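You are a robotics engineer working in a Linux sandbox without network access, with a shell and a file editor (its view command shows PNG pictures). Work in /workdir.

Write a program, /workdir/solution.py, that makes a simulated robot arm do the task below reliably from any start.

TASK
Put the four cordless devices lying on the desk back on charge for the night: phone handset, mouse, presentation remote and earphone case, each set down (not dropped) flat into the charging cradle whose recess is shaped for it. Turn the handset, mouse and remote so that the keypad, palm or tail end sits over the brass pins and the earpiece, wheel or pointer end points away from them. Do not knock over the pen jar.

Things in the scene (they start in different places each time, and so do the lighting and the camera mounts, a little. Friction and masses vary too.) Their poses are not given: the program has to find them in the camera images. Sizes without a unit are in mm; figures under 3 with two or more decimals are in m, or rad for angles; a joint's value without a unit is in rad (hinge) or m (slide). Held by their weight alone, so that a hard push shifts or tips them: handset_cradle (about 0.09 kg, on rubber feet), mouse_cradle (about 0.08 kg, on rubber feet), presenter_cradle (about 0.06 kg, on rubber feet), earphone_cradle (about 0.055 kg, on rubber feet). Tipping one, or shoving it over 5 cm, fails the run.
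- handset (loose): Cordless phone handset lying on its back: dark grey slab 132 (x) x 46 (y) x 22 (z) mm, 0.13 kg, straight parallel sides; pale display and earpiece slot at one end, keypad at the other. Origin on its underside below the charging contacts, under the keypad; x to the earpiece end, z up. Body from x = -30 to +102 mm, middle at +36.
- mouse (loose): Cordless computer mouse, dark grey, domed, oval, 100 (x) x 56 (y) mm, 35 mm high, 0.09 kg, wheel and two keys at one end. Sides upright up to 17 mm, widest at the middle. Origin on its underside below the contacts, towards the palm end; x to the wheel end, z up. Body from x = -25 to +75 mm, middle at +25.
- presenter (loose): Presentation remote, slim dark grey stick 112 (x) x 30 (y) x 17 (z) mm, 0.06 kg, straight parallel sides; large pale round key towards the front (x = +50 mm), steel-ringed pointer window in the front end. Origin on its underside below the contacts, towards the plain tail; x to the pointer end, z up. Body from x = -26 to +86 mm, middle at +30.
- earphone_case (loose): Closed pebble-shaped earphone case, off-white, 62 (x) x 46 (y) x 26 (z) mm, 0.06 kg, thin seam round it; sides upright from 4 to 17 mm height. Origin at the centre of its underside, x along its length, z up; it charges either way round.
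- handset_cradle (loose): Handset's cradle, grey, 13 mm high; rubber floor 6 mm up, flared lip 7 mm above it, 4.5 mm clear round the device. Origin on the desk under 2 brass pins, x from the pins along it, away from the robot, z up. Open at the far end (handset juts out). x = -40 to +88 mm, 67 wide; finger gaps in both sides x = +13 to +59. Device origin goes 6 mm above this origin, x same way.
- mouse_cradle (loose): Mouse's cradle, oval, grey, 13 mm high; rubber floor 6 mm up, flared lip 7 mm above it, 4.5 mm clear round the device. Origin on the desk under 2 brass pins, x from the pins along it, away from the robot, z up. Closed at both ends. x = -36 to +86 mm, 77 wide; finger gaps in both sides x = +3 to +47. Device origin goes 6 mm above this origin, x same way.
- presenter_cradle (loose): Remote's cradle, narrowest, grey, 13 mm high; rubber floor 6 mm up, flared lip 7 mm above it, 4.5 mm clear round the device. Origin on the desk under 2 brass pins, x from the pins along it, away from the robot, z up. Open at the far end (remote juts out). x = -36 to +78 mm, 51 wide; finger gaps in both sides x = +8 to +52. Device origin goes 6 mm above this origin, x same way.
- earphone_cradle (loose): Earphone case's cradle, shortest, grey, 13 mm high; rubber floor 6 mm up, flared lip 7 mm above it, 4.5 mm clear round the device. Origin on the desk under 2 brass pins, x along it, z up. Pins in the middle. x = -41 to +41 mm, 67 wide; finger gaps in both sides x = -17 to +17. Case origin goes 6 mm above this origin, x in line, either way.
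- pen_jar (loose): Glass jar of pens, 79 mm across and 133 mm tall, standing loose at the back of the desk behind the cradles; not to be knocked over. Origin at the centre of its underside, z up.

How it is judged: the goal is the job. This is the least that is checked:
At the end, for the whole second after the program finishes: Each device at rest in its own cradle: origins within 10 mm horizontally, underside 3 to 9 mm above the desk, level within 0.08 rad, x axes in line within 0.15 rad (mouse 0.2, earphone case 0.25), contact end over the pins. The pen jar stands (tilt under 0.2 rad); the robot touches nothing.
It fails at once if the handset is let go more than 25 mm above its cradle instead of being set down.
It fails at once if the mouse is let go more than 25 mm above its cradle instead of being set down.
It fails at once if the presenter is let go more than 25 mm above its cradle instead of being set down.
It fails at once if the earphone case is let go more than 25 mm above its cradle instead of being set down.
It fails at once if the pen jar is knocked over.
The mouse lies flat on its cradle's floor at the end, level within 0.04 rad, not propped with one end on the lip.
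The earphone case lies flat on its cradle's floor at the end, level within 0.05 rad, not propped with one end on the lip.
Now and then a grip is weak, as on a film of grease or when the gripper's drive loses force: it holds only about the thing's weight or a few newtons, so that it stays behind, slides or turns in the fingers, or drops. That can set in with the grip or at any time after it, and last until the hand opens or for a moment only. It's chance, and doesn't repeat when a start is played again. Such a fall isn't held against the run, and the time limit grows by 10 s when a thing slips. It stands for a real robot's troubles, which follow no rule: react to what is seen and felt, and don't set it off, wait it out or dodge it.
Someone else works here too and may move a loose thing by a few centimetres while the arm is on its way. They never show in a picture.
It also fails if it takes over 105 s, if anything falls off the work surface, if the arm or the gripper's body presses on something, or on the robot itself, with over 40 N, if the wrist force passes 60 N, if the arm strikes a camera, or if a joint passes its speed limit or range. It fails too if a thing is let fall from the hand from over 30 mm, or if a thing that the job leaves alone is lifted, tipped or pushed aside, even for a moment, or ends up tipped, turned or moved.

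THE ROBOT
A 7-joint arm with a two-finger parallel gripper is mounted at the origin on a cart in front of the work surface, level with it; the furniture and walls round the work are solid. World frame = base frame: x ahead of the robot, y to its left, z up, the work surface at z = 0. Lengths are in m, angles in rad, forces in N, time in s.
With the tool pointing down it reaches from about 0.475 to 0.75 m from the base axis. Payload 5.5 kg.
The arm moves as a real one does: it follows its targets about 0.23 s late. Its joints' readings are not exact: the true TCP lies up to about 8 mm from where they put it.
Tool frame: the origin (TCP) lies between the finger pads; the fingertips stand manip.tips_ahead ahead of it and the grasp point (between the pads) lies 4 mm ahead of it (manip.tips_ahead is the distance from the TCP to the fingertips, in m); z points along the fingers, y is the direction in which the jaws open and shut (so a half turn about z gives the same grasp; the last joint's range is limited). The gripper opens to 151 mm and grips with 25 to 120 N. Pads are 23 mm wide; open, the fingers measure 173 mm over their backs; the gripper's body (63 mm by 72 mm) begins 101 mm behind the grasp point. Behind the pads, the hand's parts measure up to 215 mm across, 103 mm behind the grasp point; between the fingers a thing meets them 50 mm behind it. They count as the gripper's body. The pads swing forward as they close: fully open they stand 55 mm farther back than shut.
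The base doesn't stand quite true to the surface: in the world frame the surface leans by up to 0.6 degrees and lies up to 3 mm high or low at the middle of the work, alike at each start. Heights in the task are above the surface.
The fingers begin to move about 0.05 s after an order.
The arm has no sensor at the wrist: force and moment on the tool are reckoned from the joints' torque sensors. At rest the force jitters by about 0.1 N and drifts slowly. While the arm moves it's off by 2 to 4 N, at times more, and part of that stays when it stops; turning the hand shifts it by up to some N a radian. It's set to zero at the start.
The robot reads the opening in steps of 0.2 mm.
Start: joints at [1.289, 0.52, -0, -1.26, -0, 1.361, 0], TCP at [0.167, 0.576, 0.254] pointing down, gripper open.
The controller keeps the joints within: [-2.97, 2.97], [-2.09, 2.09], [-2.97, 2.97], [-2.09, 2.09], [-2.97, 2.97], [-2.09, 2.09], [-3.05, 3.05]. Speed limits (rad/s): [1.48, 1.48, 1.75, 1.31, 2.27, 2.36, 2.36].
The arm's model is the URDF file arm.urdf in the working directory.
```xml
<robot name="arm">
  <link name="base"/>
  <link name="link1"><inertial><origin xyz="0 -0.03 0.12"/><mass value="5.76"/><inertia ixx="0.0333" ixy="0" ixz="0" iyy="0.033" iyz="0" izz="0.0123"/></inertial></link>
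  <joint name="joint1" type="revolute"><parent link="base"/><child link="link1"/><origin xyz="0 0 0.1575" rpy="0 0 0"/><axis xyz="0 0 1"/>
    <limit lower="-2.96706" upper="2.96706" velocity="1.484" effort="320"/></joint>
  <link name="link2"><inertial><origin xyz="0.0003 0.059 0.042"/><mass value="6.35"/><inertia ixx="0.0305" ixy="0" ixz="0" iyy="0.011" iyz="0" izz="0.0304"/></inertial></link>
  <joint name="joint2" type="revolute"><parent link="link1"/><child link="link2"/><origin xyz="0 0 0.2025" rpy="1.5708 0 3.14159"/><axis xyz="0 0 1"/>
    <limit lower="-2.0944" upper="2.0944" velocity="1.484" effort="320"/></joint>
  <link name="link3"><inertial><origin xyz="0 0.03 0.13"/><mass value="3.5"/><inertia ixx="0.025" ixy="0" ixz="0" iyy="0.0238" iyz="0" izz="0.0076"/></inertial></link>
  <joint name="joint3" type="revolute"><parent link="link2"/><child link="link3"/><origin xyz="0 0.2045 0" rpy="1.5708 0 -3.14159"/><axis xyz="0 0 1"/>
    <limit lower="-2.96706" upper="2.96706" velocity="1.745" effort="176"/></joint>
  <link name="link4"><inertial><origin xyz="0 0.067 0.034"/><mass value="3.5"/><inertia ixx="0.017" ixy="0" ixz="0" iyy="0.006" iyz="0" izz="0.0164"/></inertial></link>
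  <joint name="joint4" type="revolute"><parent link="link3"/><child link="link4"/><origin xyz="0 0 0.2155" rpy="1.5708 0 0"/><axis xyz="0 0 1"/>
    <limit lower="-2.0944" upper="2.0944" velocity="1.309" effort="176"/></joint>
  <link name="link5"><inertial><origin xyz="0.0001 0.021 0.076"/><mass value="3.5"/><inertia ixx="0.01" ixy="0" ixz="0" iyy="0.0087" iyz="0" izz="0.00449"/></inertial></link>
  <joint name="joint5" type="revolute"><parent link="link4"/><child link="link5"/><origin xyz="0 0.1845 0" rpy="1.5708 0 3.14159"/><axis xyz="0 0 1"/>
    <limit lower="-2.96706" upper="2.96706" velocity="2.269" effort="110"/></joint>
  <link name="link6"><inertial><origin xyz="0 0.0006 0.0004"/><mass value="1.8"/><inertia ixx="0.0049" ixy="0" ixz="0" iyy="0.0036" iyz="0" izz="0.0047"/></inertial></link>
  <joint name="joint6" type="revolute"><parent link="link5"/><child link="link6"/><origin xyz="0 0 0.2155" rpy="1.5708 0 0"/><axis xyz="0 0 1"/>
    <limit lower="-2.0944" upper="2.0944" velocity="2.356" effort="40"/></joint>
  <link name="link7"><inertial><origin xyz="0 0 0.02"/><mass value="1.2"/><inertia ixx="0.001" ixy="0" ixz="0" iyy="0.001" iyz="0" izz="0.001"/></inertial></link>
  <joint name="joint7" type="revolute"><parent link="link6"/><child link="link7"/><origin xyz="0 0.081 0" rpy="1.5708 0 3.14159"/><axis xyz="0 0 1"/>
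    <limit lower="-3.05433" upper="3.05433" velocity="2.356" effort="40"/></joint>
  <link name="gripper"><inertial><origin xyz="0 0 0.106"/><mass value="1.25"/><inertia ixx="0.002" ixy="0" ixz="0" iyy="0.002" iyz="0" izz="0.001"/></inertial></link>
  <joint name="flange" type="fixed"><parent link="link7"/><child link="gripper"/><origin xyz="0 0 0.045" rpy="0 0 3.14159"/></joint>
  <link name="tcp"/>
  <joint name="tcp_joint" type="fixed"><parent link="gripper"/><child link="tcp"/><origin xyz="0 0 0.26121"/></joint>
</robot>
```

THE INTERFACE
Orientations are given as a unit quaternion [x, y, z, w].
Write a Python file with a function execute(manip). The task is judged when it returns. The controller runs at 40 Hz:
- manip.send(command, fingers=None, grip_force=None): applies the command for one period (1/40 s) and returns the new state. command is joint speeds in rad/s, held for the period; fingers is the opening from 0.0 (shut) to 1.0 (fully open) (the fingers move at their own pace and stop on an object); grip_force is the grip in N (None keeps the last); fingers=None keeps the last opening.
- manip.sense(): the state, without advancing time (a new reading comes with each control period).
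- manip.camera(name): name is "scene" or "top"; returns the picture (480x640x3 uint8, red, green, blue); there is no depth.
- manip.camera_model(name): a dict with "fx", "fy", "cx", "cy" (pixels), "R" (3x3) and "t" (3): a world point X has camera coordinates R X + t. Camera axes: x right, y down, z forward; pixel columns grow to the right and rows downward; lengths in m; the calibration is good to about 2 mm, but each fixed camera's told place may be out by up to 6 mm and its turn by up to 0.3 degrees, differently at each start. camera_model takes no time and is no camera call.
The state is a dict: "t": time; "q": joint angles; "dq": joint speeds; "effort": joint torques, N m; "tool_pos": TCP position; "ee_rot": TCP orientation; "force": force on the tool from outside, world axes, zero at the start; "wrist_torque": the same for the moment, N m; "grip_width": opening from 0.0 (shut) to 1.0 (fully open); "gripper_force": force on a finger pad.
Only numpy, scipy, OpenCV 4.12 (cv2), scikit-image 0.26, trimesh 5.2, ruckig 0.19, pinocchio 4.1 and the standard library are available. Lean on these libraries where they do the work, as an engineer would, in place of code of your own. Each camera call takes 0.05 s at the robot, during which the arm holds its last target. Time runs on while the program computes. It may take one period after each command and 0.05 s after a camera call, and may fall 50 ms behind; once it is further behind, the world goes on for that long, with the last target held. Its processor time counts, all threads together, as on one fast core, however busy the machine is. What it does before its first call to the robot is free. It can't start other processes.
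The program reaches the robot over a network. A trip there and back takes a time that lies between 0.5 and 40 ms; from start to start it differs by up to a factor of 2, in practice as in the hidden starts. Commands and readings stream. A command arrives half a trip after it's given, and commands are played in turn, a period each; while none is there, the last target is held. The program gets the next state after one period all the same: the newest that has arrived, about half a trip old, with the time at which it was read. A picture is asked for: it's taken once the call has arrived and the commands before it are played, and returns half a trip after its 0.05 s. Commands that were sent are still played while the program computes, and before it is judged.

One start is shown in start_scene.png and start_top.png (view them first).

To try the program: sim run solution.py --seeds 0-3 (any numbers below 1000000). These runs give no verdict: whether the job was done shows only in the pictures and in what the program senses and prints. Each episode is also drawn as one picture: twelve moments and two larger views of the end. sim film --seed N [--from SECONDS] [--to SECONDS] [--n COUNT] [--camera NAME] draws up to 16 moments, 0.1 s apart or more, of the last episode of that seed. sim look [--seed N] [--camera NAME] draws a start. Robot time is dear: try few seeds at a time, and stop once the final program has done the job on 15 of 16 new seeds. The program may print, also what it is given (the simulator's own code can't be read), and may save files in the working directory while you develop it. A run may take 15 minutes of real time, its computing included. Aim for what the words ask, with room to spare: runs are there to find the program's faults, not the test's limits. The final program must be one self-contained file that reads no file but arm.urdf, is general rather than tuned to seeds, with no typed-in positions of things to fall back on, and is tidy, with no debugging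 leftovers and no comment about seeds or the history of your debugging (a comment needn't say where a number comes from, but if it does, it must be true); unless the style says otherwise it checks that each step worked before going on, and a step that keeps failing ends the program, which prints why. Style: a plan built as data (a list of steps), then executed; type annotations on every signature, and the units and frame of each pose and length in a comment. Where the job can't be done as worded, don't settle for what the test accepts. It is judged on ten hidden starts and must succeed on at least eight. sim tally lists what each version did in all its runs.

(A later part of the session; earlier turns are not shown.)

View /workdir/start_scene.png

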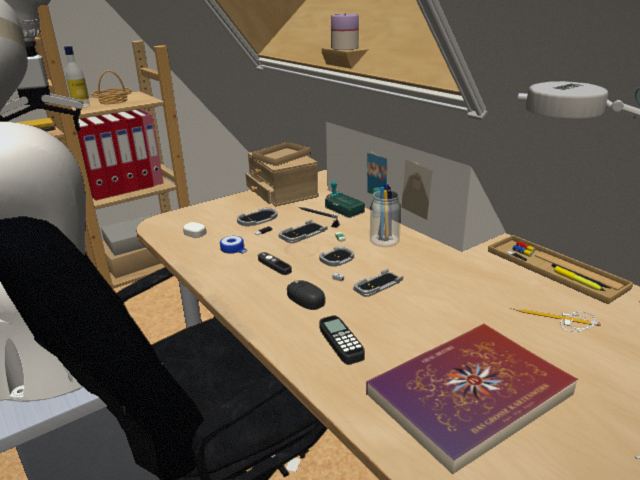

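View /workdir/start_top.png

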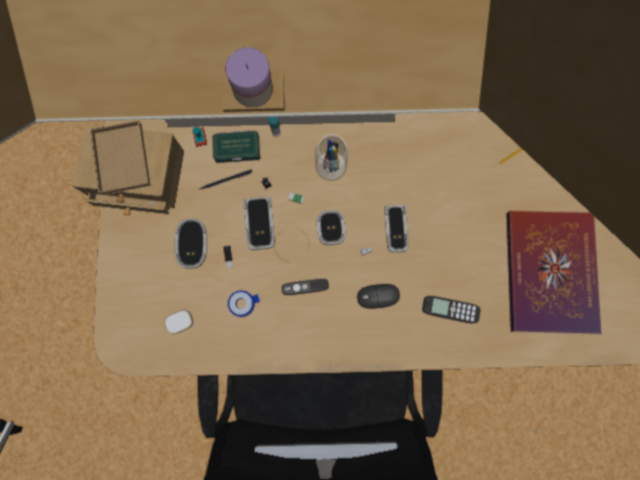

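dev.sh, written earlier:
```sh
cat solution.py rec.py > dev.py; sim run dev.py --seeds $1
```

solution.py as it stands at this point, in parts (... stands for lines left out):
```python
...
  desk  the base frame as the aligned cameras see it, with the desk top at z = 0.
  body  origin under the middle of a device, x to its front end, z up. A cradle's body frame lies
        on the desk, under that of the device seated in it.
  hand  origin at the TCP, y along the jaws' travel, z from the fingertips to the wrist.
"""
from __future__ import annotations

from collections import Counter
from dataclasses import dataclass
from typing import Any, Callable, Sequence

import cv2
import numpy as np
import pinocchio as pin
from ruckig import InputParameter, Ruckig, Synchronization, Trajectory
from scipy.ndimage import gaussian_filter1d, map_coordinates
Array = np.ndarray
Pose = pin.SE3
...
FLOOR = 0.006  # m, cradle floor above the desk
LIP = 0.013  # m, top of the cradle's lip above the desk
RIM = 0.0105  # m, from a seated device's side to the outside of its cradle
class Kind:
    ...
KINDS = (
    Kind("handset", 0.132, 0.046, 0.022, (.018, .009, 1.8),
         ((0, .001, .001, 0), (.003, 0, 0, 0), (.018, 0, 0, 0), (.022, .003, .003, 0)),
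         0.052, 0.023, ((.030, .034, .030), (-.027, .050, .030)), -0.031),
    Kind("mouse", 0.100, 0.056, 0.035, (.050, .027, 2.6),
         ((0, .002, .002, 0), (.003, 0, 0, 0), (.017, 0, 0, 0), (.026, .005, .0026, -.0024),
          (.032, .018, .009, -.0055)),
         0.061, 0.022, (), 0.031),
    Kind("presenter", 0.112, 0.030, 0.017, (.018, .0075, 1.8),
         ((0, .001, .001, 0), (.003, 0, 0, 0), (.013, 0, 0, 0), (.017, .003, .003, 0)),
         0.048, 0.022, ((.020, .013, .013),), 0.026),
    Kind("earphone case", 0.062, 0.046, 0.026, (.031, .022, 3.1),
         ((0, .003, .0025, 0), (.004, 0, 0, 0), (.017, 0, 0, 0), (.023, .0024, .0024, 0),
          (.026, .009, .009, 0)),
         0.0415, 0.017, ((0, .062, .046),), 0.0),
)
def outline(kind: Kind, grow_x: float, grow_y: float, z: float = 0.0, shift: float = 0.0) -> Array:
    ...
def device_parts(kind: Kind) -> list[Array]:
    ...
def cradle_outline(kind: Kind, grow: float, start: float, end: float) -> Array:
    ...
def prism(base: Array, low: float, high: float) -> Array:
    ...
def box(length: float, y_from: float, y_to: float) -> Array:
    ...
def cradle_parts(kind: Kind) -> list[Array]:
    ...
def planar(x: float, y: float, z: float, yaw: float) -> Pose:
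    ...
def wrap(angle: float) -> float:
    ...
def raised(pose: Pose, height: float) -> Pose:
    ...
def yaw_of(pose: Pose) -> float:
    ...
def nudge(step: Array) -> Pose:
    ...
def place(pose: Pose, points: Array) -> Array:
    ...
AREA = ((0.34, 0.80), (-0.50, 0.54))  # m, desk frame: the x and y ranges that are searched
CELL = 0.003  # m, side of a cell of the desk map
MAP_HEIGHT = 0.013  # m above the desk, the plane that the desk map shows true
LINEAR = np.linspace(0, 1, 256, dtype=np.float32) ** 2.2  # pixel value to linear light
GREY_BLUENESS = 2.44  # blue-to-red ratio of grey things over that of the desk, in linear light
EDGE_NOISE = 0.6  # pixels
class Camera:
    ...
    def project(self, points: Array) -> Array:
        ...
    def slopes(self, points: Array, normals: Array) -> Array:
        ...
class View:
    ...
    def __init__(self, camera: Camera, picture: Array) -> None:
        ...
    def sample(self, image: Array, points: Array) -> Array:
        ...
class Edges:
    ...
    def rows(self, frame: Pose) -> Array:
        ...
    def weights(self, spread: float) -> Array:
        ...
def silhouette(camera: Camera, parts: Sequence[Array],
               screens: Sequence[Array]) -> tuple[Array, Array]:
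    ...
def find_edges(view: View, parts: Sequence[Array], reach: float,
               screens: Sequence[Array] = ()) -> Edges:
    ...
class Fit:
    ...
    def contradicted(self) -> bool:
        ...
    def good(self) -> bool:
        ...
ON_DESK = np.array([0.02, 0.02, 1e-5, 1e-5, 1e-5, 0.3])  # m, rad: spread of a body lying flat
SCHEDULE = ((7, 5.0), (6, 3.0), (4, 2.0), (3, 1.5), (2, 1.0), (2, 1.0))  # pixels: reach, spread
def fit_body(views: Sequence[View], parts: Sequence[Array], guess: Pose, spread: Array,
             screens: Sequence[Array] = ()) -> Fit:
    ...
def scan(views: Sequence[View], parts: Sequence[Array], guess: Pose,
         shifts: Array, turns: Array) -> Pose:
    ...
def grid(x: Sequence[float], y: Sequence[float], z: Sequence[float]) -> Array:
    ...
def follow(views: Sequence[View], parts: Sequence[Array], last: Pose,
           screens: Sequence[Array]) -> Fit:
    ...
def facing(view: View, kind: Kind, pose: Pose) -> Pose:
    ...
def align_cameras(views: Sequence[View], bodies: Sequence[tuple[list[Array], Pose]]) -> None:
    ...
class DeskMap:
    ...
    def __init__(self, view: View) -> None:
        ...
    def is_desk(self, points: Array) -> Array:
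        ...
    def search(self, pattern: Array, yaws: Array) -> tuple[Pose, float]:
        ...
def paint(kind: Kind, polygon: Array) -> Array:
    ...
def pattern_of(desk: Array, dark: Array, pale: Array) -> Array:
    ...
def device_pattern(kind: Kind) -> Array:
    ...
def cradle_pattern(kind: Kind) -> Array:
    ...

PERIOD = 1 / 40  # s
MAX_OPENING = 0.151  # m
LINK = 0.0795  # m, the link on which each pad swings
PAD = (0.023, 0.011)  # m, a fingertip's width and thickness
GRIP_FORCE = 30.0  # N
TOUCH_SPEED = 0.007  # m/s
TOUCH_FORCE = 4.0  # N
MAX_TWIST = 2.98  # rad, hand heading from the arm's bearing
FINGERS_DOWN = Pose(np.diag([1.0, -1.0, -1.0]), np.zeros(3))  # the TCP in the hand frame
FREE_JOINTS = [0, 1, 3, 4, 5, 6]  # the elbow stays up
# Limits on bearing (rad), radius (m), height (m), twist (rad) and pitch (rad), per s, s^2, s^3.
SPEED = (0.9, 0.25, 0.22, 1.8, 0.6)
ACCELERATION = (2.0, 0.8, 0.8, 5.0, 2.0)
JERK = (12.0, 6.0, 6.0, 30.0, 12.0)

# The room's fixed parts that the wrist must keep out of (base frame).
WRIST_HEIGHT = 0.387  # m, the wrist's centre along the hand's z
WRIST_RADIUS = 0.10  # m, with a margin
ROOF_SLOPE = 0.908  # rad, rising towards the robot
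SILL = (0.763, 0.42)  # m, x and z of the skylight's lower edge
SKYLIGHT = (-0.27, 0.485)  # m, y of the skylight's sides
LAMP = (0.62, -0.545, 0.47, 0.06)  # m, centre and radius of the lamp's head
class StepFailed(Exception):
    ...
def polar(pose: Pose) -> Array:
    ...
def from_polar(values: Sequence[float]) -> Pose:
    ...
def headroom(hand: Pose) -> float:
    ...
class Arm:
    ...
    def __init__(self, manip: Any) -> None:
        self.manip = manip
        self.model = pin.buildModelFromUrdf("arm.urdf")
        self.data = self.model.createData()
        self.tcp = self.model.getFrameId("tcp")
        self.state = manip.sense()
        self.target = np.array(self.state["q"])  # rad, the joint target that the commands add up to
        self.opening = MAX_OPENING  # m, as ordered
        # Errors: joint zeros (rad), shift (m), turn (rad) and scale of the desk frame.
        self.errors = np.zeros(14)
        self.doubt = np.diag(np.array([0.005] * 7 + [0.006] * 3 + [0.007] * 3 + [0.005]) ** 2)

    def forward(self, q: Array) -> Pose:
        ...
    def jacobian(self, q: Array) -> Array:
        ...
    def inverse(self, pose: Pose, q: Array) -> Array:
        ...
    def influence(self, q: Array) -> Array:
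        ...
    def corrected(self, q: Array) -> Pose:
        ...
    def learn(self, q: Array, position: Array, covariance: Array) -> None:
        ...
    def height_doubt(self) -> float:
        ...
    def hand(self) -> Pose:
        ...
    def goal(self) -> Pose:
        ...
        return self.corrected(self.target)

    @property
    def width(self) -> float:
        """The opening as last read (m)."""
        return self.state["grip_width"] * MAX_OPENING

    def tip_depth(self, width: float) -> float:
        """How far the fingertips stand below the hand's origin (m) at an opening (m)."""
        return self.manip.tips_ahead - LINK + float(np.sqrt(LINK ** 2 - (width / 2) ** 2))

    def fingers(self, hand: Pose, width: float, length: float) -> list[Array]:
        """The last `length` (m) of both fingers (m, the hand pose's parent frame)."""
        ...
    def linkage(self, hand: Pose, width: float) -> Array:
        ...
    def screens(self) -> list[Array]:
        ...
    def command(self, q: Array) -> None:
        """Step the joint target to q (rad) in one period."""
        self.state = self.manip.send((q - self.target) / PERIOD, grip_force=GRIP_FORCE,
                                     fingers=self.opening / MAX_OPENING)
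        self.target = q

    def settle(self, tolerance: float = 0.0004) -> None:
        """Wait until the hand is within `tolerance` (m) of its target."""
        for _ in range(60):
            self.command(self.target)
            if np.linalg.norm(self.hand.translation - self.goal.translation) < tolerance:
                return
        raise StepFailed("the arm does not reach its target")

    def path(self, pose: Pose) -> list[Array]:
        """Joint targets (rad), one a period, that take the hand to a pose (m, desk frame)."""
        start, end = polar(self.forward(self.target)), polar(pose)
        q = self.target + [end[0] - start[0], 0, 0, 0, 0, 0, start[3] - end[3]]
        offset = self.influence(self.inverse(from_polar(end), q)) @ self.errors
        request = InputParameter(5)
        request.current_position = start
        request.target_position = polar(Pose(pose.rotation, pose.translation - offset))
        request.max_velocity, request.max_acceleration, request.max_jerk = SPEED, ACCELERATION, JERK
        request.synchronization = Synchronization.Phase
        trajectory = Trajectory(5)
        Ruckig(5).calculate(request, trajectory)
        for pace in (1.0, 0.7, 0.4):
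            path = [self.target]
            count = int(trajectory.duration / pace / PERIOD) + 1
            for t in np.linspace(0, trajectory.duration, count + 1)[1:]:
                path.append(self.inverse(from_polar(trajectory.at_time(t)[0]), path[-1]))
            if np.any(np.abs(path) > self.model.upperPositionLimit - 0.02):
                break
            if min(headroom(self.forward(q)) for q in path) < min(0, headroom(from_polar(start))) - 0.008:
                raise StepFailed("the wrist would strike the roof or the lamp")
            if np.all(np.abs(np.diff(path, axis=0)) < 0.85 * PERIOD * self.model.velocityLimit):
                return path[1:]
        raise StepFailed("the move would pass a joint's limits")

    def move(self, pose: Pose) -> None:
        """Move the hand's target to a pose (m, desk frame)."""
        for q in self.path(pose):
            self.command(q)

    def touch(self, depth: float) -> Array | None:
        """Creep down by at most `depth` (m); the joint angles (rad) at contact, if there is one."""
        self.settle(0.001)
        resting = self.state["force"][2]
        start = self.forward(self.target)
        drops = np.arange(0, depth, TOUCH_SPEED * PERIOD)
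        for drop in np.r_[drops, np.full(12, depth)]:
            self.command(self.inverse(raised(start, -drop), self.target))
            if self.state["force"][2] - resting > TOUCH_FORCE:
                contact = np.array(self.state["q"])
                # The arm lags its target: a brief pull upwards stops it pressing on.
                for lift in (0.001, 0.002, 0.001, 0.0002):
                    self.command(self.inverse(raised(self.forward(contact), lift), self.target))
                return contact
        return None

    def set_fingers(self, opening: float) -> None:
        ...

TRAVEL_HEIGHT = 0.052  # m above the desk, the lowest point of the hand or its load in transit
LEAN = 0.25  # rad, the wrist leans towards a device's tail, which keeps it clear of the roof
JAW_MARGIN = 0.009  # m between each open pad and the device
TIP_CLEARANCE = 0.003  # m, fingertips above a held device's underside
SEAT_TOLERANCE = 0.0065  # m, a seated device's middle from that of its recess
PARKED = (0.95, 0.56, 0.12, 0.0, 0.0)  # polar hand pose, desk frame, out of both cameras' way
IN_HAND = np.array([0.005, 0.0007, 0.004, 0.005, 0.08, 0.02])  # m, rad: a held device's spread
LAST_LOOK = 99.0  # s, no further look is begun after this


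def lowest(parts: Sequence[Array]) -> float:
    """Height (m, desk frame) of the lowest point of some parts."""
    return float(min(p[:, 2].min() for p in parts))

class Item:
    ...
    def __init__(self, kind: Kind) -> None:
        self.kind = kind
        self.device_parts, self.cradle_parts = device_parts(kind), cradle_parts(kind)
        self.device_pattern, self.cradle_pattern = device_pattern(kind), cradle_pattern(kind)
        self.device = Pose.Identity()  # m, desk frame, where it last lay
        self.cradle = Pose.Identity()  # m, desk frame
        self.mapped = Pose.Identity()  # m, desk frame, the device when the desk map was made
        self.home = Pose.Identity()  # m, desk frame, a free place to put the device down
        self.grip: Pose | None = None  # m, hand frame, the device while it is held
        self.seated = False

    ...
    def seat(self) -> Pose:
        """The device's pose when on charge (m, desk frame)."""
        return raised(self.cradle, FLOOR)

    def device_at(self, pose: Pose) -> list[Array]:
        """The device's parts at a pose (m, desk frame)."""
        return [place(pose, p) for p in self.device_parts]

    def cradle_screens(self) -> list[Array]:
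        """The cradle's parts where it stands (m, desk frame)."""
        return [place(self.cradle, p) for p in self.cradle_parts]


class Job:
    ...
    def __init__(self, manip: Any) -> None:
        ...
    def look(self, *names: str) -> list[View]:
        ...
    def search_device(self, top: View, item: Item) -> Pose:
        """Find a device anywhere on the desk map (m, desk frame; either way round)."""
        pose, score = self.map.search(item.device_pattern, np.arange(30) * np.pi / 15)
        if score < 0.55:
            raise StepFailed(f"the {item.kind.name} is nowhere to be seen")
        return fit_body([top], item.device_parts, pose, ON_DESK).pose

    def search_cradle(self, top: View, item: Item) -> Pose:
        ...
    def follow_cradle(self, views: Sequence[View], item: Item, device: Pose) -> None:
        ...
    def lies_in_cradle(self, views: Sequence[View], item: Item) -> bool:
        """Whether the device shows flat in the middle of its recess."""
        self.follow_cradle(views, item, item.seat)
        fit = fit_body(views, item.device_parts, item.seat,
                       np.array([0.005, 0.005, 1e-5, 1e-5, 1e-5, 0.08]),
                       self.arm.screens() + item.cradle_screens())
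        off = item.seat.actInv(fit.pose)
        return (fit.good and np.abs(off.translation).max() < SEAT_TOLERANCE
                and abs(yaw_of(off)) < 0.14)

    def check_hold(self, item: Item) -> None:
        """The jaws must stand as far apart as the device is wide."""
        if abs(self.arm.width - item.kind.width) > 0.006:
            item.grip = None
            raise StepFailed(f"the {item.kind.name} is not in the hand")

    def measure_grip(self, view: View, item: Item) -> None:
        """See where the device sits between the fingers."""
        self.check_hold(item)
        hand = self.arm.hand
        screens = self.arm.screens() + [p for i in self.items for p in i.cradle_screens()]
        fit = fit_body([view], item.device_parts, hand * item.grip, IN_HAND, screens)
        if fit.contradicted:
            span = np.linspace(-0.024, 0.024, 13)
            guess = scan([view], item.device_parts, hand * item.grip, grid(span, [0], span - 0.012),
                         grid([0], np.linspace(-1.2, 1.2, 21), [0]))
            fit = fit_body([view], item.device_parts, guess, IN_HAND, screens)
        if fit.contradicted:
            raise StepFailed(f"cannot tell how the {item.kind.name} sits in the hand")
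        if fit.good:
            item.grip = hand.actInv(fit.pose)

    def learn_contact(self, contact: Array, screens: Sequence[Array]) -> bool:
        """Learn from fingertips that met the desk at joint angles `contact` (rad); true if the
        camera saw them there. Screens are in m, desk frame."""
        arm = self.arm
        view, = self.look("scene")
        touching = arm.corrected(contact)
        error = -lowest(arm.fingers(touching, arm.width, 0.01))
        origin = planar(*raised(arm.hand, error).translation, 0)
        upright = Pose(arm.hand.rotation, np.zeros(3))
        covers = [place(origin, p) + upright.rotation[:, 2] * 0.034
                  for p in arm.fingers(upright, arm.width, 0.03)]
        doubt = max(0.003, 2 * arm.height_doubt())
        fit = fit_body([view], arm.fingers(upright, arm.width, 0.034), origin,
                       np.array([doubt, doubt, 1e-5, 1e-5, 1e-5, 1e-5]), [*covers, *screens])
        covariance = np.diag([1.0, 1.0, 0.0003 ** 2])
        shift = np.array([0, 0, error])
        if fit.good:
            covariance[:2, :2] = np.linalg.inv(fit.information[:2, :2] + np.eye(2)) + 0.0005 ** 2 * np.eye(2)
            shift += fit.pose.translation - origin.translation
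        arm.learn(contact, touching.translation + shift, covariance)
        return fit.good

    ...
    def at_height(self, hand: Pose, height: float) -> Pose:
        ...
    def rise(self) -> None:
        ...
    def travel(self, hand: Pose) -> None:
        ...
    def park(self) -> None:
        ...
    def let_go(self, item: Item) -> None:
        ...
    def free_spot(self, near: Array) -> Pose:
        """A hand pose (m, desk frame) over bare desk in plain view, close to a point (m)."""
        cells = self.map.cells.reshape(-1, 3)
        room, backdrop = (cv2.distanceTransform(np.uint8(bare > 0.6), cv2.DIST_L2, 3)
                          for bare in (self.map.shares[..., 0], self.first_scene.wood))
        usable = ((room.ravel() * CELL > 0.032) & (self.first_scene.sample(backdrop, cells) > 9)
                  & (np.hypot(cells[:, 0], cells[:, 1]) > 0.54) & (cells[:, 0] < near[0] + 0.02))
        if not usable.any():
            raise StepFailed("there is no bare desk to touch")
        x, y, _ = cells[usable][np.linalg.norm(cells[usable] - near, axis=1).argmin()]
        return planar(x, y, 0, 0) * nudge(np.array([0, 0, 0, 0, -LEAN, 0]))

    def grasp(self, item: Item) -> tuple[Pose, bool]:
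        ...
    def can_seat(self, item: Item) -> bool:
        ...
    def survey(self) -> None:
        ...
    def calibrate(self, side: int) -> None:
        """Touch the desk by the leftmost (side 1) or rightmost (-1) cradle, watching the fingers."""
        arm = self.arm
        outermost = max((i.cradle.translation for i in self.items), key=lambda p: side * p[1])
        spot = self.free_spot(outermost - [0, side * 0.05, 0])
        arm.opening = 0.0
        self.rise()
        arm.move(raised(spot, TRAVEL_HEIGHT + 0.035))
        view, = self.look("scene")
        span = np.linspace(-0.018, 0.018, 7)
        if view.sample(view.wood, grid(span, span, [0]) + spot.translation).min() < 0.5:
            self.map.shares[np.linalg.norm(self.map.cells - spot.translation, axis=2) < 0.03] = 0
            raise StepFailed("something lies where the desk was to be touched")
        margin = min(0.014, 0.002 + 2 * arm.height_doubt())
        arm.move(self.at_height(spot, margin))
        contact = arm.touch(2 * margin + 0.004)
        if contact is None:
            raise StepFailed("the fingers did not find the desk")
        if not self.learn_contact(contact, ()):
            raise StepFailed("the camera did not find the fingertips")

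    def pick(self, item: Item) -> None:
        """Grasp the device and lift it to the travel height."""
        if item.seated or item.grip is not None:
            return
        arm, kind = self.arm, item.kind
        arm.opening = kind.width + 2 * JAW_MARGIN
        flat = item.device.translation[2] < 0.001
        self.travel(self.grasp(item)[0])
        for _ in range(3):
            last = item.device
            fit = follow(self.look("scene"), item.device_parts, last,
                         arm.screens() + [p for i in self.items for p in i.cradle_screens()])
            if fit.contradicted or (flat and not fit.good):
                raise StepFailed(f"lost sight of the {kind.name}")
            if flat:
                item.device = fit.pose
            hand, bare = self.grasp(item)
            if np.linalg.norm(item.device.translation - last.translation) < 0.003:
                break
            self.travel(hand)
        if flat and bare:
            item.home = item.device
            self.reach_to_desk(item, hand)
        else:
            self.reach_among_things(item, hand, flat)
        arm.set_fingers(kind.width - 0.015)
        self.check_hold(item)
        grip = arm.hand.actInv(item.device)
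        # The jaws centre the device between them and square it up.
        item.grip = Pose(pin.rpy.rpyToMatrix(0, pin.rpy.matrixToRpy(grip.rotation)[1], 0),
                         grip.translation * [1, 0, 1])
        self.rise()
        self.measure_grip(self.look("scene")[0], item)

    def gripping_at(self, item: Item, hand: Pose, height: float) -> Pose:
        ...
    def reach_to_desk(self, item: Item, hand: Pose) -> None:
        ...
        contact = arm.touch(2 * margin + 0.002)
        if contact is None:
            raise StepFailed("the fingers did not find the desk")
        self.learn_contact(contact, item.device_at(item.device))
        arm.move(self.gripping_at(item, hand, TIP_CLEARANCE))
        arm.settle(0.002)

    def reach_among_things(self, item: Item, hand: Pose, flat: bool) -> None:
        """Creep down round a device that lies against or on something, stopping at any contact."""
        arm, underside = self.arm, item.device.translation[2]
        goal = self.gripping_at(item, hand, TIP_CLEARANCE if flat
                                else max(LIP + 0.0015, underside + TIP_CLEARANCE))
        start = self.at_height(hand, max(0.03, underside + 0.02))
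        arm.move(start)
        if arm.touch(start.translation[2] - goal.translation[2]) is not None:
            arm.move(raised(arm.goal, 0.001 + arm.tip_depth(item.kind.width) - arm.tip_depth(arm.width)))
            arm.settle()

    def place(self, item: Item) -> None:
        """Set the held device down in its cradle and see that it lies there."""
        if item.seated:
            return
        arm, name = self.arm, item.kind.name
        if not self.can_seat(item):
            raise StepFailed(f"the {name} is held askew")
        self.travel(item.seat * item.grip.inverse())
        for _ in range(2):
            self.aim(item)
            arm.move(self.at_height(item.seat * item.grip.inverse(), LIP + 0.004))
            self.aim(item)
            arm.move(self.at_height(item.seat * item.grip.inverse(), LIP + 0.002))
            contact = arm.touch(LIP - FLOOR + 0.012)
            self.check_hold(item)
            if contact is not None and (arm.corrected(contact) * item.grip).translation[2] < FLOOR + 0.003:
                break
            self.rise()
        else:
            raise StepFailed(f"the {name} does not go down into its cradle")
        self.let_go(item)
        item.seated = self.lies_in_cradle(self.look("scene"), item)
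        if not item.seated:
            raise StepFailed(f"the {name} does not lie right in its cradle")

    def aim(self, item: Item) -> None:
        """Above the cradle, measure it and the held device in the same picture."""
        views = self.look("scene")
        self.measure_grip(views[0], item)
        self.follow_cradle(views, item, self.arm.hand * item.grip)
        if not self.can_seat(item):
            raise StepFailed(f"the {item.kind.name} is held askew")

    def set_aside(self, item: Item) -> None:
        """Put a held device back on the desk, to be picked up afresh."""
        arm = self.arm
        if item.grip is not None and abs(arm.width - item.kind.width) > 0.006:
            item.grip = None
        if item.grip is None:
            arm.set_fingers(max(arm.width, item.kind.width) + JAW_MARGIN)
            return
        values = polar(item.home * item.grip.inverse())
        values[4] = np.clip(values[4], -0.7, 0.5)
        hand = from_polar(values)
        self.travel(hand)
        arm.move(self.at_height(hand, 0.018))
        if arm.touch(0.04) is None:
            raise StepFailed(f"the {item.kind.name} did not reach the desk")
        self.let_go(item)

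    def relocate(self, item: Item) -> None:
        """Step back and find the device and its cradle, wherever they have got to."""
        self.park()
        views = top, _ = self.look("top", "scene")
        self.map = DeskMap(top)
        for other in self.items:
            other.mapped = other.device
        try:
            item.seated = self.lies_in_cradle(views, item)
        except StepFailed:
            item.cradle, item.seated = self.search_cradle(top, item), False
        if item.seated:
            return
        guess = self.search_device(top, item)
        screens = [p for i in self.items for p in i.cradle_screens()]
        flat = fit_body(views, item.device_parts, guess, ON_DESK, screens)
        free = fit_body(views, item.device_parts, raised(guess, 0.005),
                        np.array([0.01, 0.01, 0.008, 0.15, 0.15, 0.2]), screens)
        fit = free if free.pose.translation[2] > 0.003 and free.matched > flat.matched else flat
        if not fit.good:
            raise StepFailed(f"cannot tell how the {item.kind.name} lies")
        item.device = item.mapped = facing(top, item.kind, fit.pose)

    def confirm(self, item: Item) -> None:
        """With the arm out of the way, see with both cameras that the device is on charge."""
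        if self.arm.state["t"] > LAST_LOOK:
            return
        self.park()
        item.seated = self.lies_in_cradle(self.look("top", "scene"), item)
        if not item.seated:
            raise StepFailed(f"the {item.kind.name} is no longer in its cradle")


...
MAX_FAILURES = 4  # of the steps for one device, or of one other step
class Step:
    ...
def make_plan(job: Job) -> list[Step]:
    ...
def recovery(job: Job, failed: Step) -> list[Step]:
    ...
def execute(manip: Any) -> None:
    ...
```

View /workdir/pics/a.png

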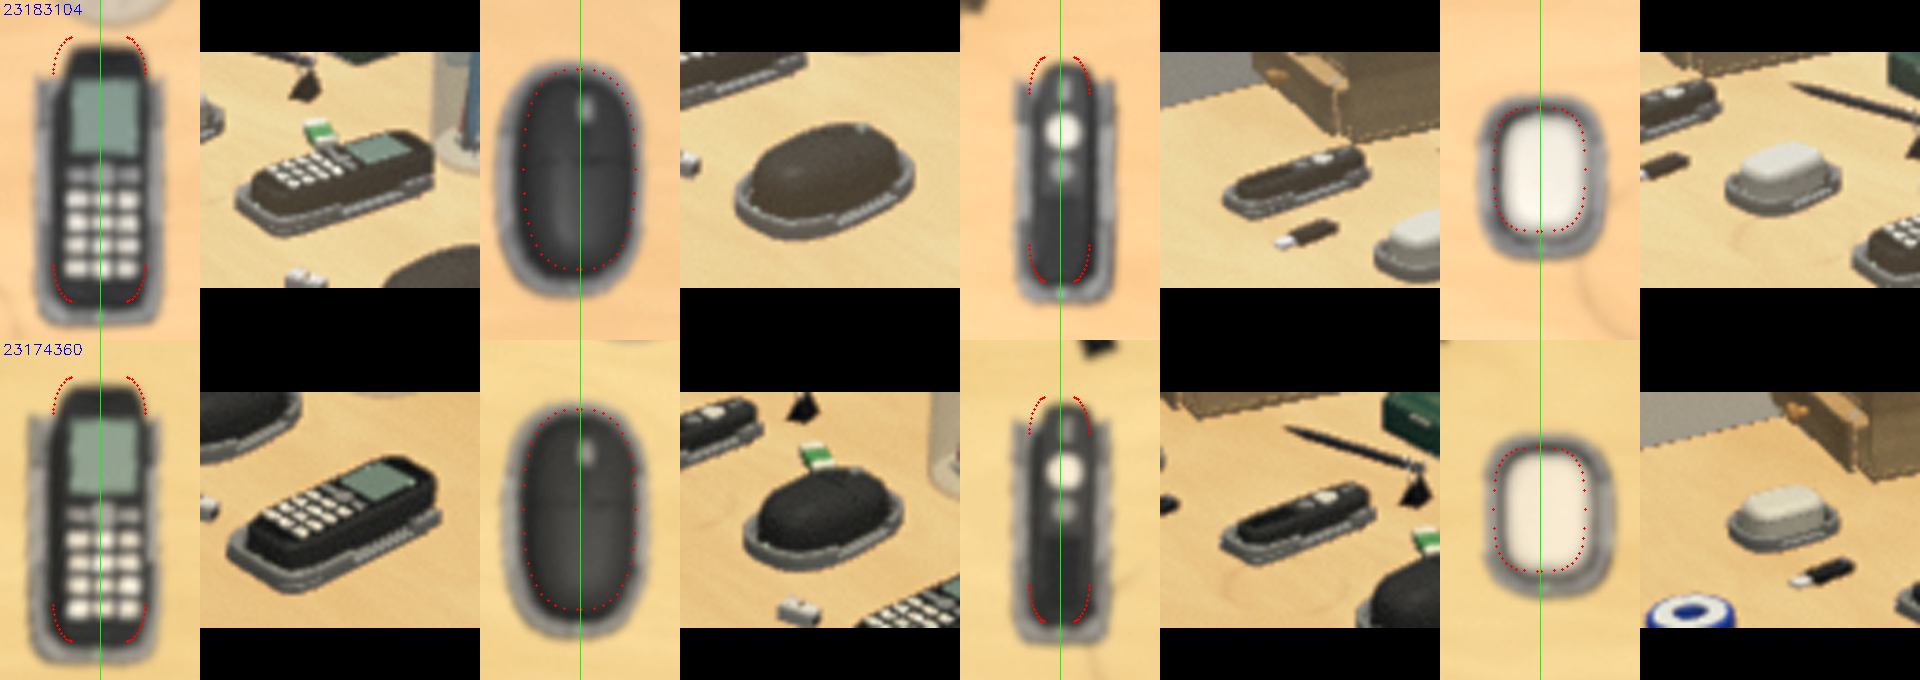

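```bash
cd /workdir; export OMP_NUM_THREADS=1; cat > ed.py <<'E'
s=open('solution.py').read()
def rep(a,b):
    global s
    assert s.count(a)==1,(a,s.count(a)); s=s.replace(a,b)
def between(a,b,new):
    global s
    assert s.count(a)==1,a
    i=s.index(a);j=s.index(b,i);s=s[:i]+new+s[j:]
def save(): open('solution.py','w').write(s)
E
python3 - <<'E'
from ed import *
rep("from collections import Counter","from collections import Counter, deque")
rep("TOUCH_FORCE = 4.0  # N\n","TOUCH_FORCE = 4.0  # N\nLOWER_SPEED = 0.035  # m/s, going down with a load\nBUMP_FORCE = 9.0  # N, well above what motion alone makes the arm feel\n")
rep("        self.opening = MAX_OPENING  # m, as ordered\n","        self.opening = MAX_OPENING  # m, as ordered\n        self.pad_forces = deque([0.0], maxlen=3)  # N, the latest readings\n")
rep("        self.target = q\n","        self.target = q\n        self.pad_forces.append(self.state[\"gripper_force\"])\n")
rep("    def tip_depth(",'''    @property
    def holding(self) -> bool:
        """Whether something keeps the jaws from closing as far as ordered."""
        return self.width > self.opening + 0.002 and max(self.pad_forces) > 0.02

    def tip_depth(''')
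rep('''    def path(self, pose: Pose) -> list[Array]:
        """Joint targets (rad), one a period, that take the hand to a pose (m, desk frame)."""''','''    def path(self, pose: Pose, speed: Sequence[float] = SPEED) -> list[Array]:
        """Joint targets (rad), one a period, that take the hand to a pose (m, desk frame)."""''')
rep("request.max_jerk = SPEED,","request.max_jerk = speed,")
rep("    def touch(self",'''    def lower(self, pose: Pose) -> bool:
        """Take a load down to a pose (m, desk frame); false if a bump or its loss cut that short."""
        resting = self.state["force"][2]
        path = self.path(pose, (*SPEED[:2], LOWER_SPEED, *SPEED[3:]))
        for q in path + path[-1:] * 8:
            self.command(q)
            if self.state["force"][2] - resting > BUMP_FORCE or not self.holding:
                self.recoil((0.0, 0.005, 0.008, 0.008, 0.004))
                return False
        return True

    def recoil(self, lifts: Sequence[float]) -> None:
        """Stop the lagging arm pressing on: aim at these heights (m) above where it is, in turn."""
        here = self.forward(np.array(self.state["q"]))
        for lift in lifts:
            step = self.inverse(raised(here, lift), self.target) - self.target
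            excess = np.max(np.abs(step) / (0.8 * PERIOD * self.model.velocityLimit))
            self.command(self.target + step / max(1.0, excess))

    def touch(self''')
between("                # The arm lags its target: a brief","                return contact","                self.recoil((0.001, 0.002, 0.001, 0.0002))\n")
rep("IN_HAND = np.array([0.005, 0.0007, 0.004, 0.005, 0.08, 0.02])","IN_HAND = np.array([0.002, 0.0007, 0.002, 0.005, 0.05, 0.015])")
rep("LAST_LOOK =","TIP_INSET = 0.0008  # m, the fingertips look this much shorter than they feel\nLAST_LOOK =")
rep("        origin = planar(*raised(arm.hand, error).translation, 0)","        origin = planar(*raised(arm.hand, error + TIP_INSET).translation, 0)")
rep("            shift += fit.pose.translation - origin.translation","            shift[:2] = (fit.pose.translation - origin.translation)[:2]")
rep("        self.seated = False\n","        self.set_down = False  # it was last let go standing on its cradle's floor\n        self.seated = False  # and it has been seen there since\n")
between('''        """The jaws must stand as far apart''',"            item.grip = None",'''        """The device must still be between the jaws."""
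        if not self.arm.holding:
''')
rep("fit = fit_body([view], item.device_parts, guess, IN_HAND, screens)","fit = fit_body([view], item.device_parts, guess, IN_HAND * [3, 1, 3, 1, 3, 1], screens)")
rep("        return (fit.good and np.abs(off.translation).max() < SEAT_TOLERANCE\n                and abs(yaw_of(off)) < 0.14)",
"        return (fit.matched >= 5 and not fit.contradicted\n                and np.abs(off.translation).max() < SEAT_TOLERANCE and abs(yaw_of(off)) < 0.14)")
rep('''                  & (np.hypot(cells[:, 0], cells[:, 1]) > 0.54) & (cells[:, 0] < near[0] + 0.02))''','''                  & (np.hypot(cells[:, 0], cells[:, 1]) > 0.54) & (cells[:, 0] < near[0] + 0.02)
                  & (cells[:, 1] < near[1] + 0.07))''')
rep('''        if view.sample(view.wood, grid(span, span, [0]) + spot.translation).min() < 0.5:''','''        covered = view.sample(self.first_scene.wood - view.wood, place(planar(*spot.translation, 0),
                                                                       grid(span, span, [0])))
        if covered.max() > 0.4:''')
rep('''        arm.set_fingers(kind.width - 0.015)
        self.check_hold(item)
''','''        arm.set_fingers(kind.width - 0.015)
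        item.set_down = False
        self.check_hold(item)
        if arm.width > kind.width + 0.002:
            raise StepFailed(f"the jaws did not close squarely on the {kind.name}")
''')
rep("self.reach_among_things(item, hand, flat)","self.reach_among_things(item, hand)")
between("    def reach_among_things","        start = self.at_height(hand, max",'''    def reach_among_things(self, item: Item, hand: Pose) -> None:
        """Creep down round a device that lies against or on something, stopping at any contact."""
        arm, underside = self.arm, item.device.translation[2]
        across = item.kind.width / 2 + np.linspace(0, JAW_MARGIN + PAD[1], 6)
        swept = place(hand, grid(np.linspace(-0.014, 0.014, 8), np.r_[across, -across],
                                 [-arm.tip_depth(item.kind.width)]))
        height = max(underside + TIP_CLEARANCE, *(i.cradle_top(swept) + 0.002 for i in self.items))
        goal = self.gripping_at(item, hand, height)
''')
rep("    def cradle_screens(",'''    def cradle_top(self, points: Array) -> float:
        """The cradle's greatest height (m) under any of some points (n x 3, m, desk frame)."""
        x, y, _ = place(self.cradle.inverse(), points).T
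        over = ((x > -self.kind.length / 2 - RIM) & (x < self.kind.cradle_end)
                & (np.abs(y) < self.kind.width / 2 + RIM))
        return float(np.max(over * np.where(np.abs(x) < self.kind.gap, FLOOR, LIP)))

    def cradle_screens(''')
between("        for _ in range(2):\n            self.aim","        item.seated = self.lies_in",'''        for _ in range(3):
            if self.descend(item):
                break
            self.rise()
        else:
            raise StepFailed(f"the {name} does not go down into its cradle")
        self.let_go(item)
        item.set_down = True
''')
rep("    def aim(self",'''    def descend(self, item: Item) -> bool:
        """Lower the held device into its cradle; true if it came to stand on the floor."""
        arm = self.arm
        for height in (LIP + 0.004, LIP + 0.002):
            self.aim(item)
            if not arm.lower(self.at_height(item.seat * item.grip.inverse(), height)):
                return False
        contact = arm.touch(LIP - FLOOR + 0.012)
        self.check_hold(item)
        return (contact is not None
                and (arm.corrected(contact) * item.grip).translation[2] < FLOOR + 0.003)

    def aim(self''')
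between("        if item.grip is not None and abs(arm.width","            arm.set_fingers(max(","        if item.grip is None or not arm.holding:\n            item.grip = None\n")
rep('''        arm.move(self.at_height(hand, 0.018))
        if arm.touch(0.04) is None:
''','''        arm.lower(self.at_height(hand, 0.012))
        if arm.holding and arm.touch(0.04) is None:
''')
between('''        try:
            item.seated = self.lies_in_cradle(views, item)''',"    def confirm",'''        try:
            item.seated = self.lies_in_cradle(views, item) and item.set_down
        except StepFailed:
            item.cradle, item.seated = self.search_cradle(top, item), False
        if not item.seated:
            item.device = item.mapped = facing(top, item.kind, self.find_stray(views, item))

    def find_stray(self, views: Sequence[View], item: Item) -> Pose:
        """The pose (m, desk frame) of a device that may lie on the desk or, tilted, on a cradle."""
        parts = item.device_parts
        screens = [p for i in self.items for p in i.cradle_screens()]
        span = np.linspace(-0.03, 0.03, 16)
        on_cradle = scan(views, parts, raised(item.seat, 0.004), grid(span, span, [0]),
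                         grid([0], [0], np.linspace(-0.6, 0.6, 9)))
        anywhere, _ = self.map.search(item.device_pattern, ALL_HEADINGS)
        tilted = np.array([0.01, 0.01, 0.004, 0.1, 0.1, 0.2])  # m, rad
        flat = fit_body(views, parts, anywhere, ON_DESK, screens)
        others = [fit_body(views, parts, guess, tilted, screens)
                  for guess in (raised(anywhere, 0.006), item.seat, on_cradle)]
        fits = [f for f in others if f.pose.translation[2] > 0.003] + [flat]
        best = max(fits, key=lambda f: f.matched - 2 * f.absent)
        if not best.good:
            raise StepFailed(f"cannot tell where the {item.kind.name} lies")
        return best.pose

''')
rep("np.arange(30) * np.pi / 15)","ALL_HEADINGS)")
rep("LAST_LOOK =","ALL_HEADINGS = np.arange(30) * np.pi / 15  # rad, desk frame\nLAST_LOOK =")
save()
E
cat >> rec.py <<'E'
_wrapm(Arm,'lower',lambda s,a,r:r or _log('   LOWER ABORT',round(s.width*1e3,1),s.state['force'].round(1)))
E
sh dev.sh 2-7
```

```text
seed 2: ran (74.62 s, 1.38 s of it while the program computed)
  peaks (forces smoothed over 0.04 s; joint_speed as a share of its limit): {'wrist_N': 14.07, 'joint_speed': 0.8}; upsets: ['handset was moved 19 mm at 8.1 s']
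  printed:
    8.9 s: calibrate failed: something lies where the desk was to be touched
    10.2 s: calibrate failed: something lies where the desk was to be touched
    73.1 s: all four devices are on charge.
    log 23421025
seed 3: ran (87.63 s, 1.72 s of it while the program computed)
  peaks (forces smoothed over 0.04 s; joint_speed as a share of its limit): {'wrist_N': 16.04, 'joint_speed': 0.8}; upsets: ['handset was moved 25 mm at 3.0 s']
  printed:
    19.3 s: pick failed: the handset is not in the hand
    86.0 s: all four devices are on charge.
    log 23445249
seed 4: ran (82.97 s, 1.42 s of it while the program computed)
  peaks (forces smoothed over 0.04 s; joint_speed as a share of its limit): {'wrist_N': 16.08, 'joint_speed': 0.79}
  printed:
    60.0 s: pick failed: the earphone case is not in the hand
    81.5 s: all four devices are on charge.
    log 23459831
seed 5: ran (72.15 s, 1.25 s of it while the program computed)
  peaks (forces smoothed over 0.04 s; joint_speed as a share of its limit): {'wrist_N': 17.21, 'joint_speed': 0.8}
  printed:
    70.6 s: all four devices are on charge.
    log 23421159
seed 6: ran (99.43 s, 1.51 s of it while the program computed)
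  peaks (forces smoothed over 0.04 s; joint_speed as a share of its limit): {'wrist_N': 17.14, 'joint_speed': 0.8}
  printed:
    32.5 s: place failed: the handset does not go down into its cradle
    97.9 s: all four devices are on charge.
    log 23549405
seed 7: ran (75.32 s, 1.23 s of it while the program computed)
  peaks (forces smoothed over 0.04 s; joint_speed as a share of its limit): {'wrist_N': 18.06, 'joint_speed': 0.79}
  printed:
    73.8 s: all four devices are on charge.
    log 23525643
seed 2 drawn, picture: /workdir/pics/film_21_2.png
seed 3 drawn, picture: /workdir/pics/film_21_3.png
seed 4 drawn, picture: /workdir/pics/film_21_4.png
seed 5 drawn, picture: /workdir/pics/film_21_5.png
seed 6 drawn, picture: /workdir/pics/film_21_6.png
seed 7 drawn, picture: /workdir/pics/film_21_7.png
6 run
```

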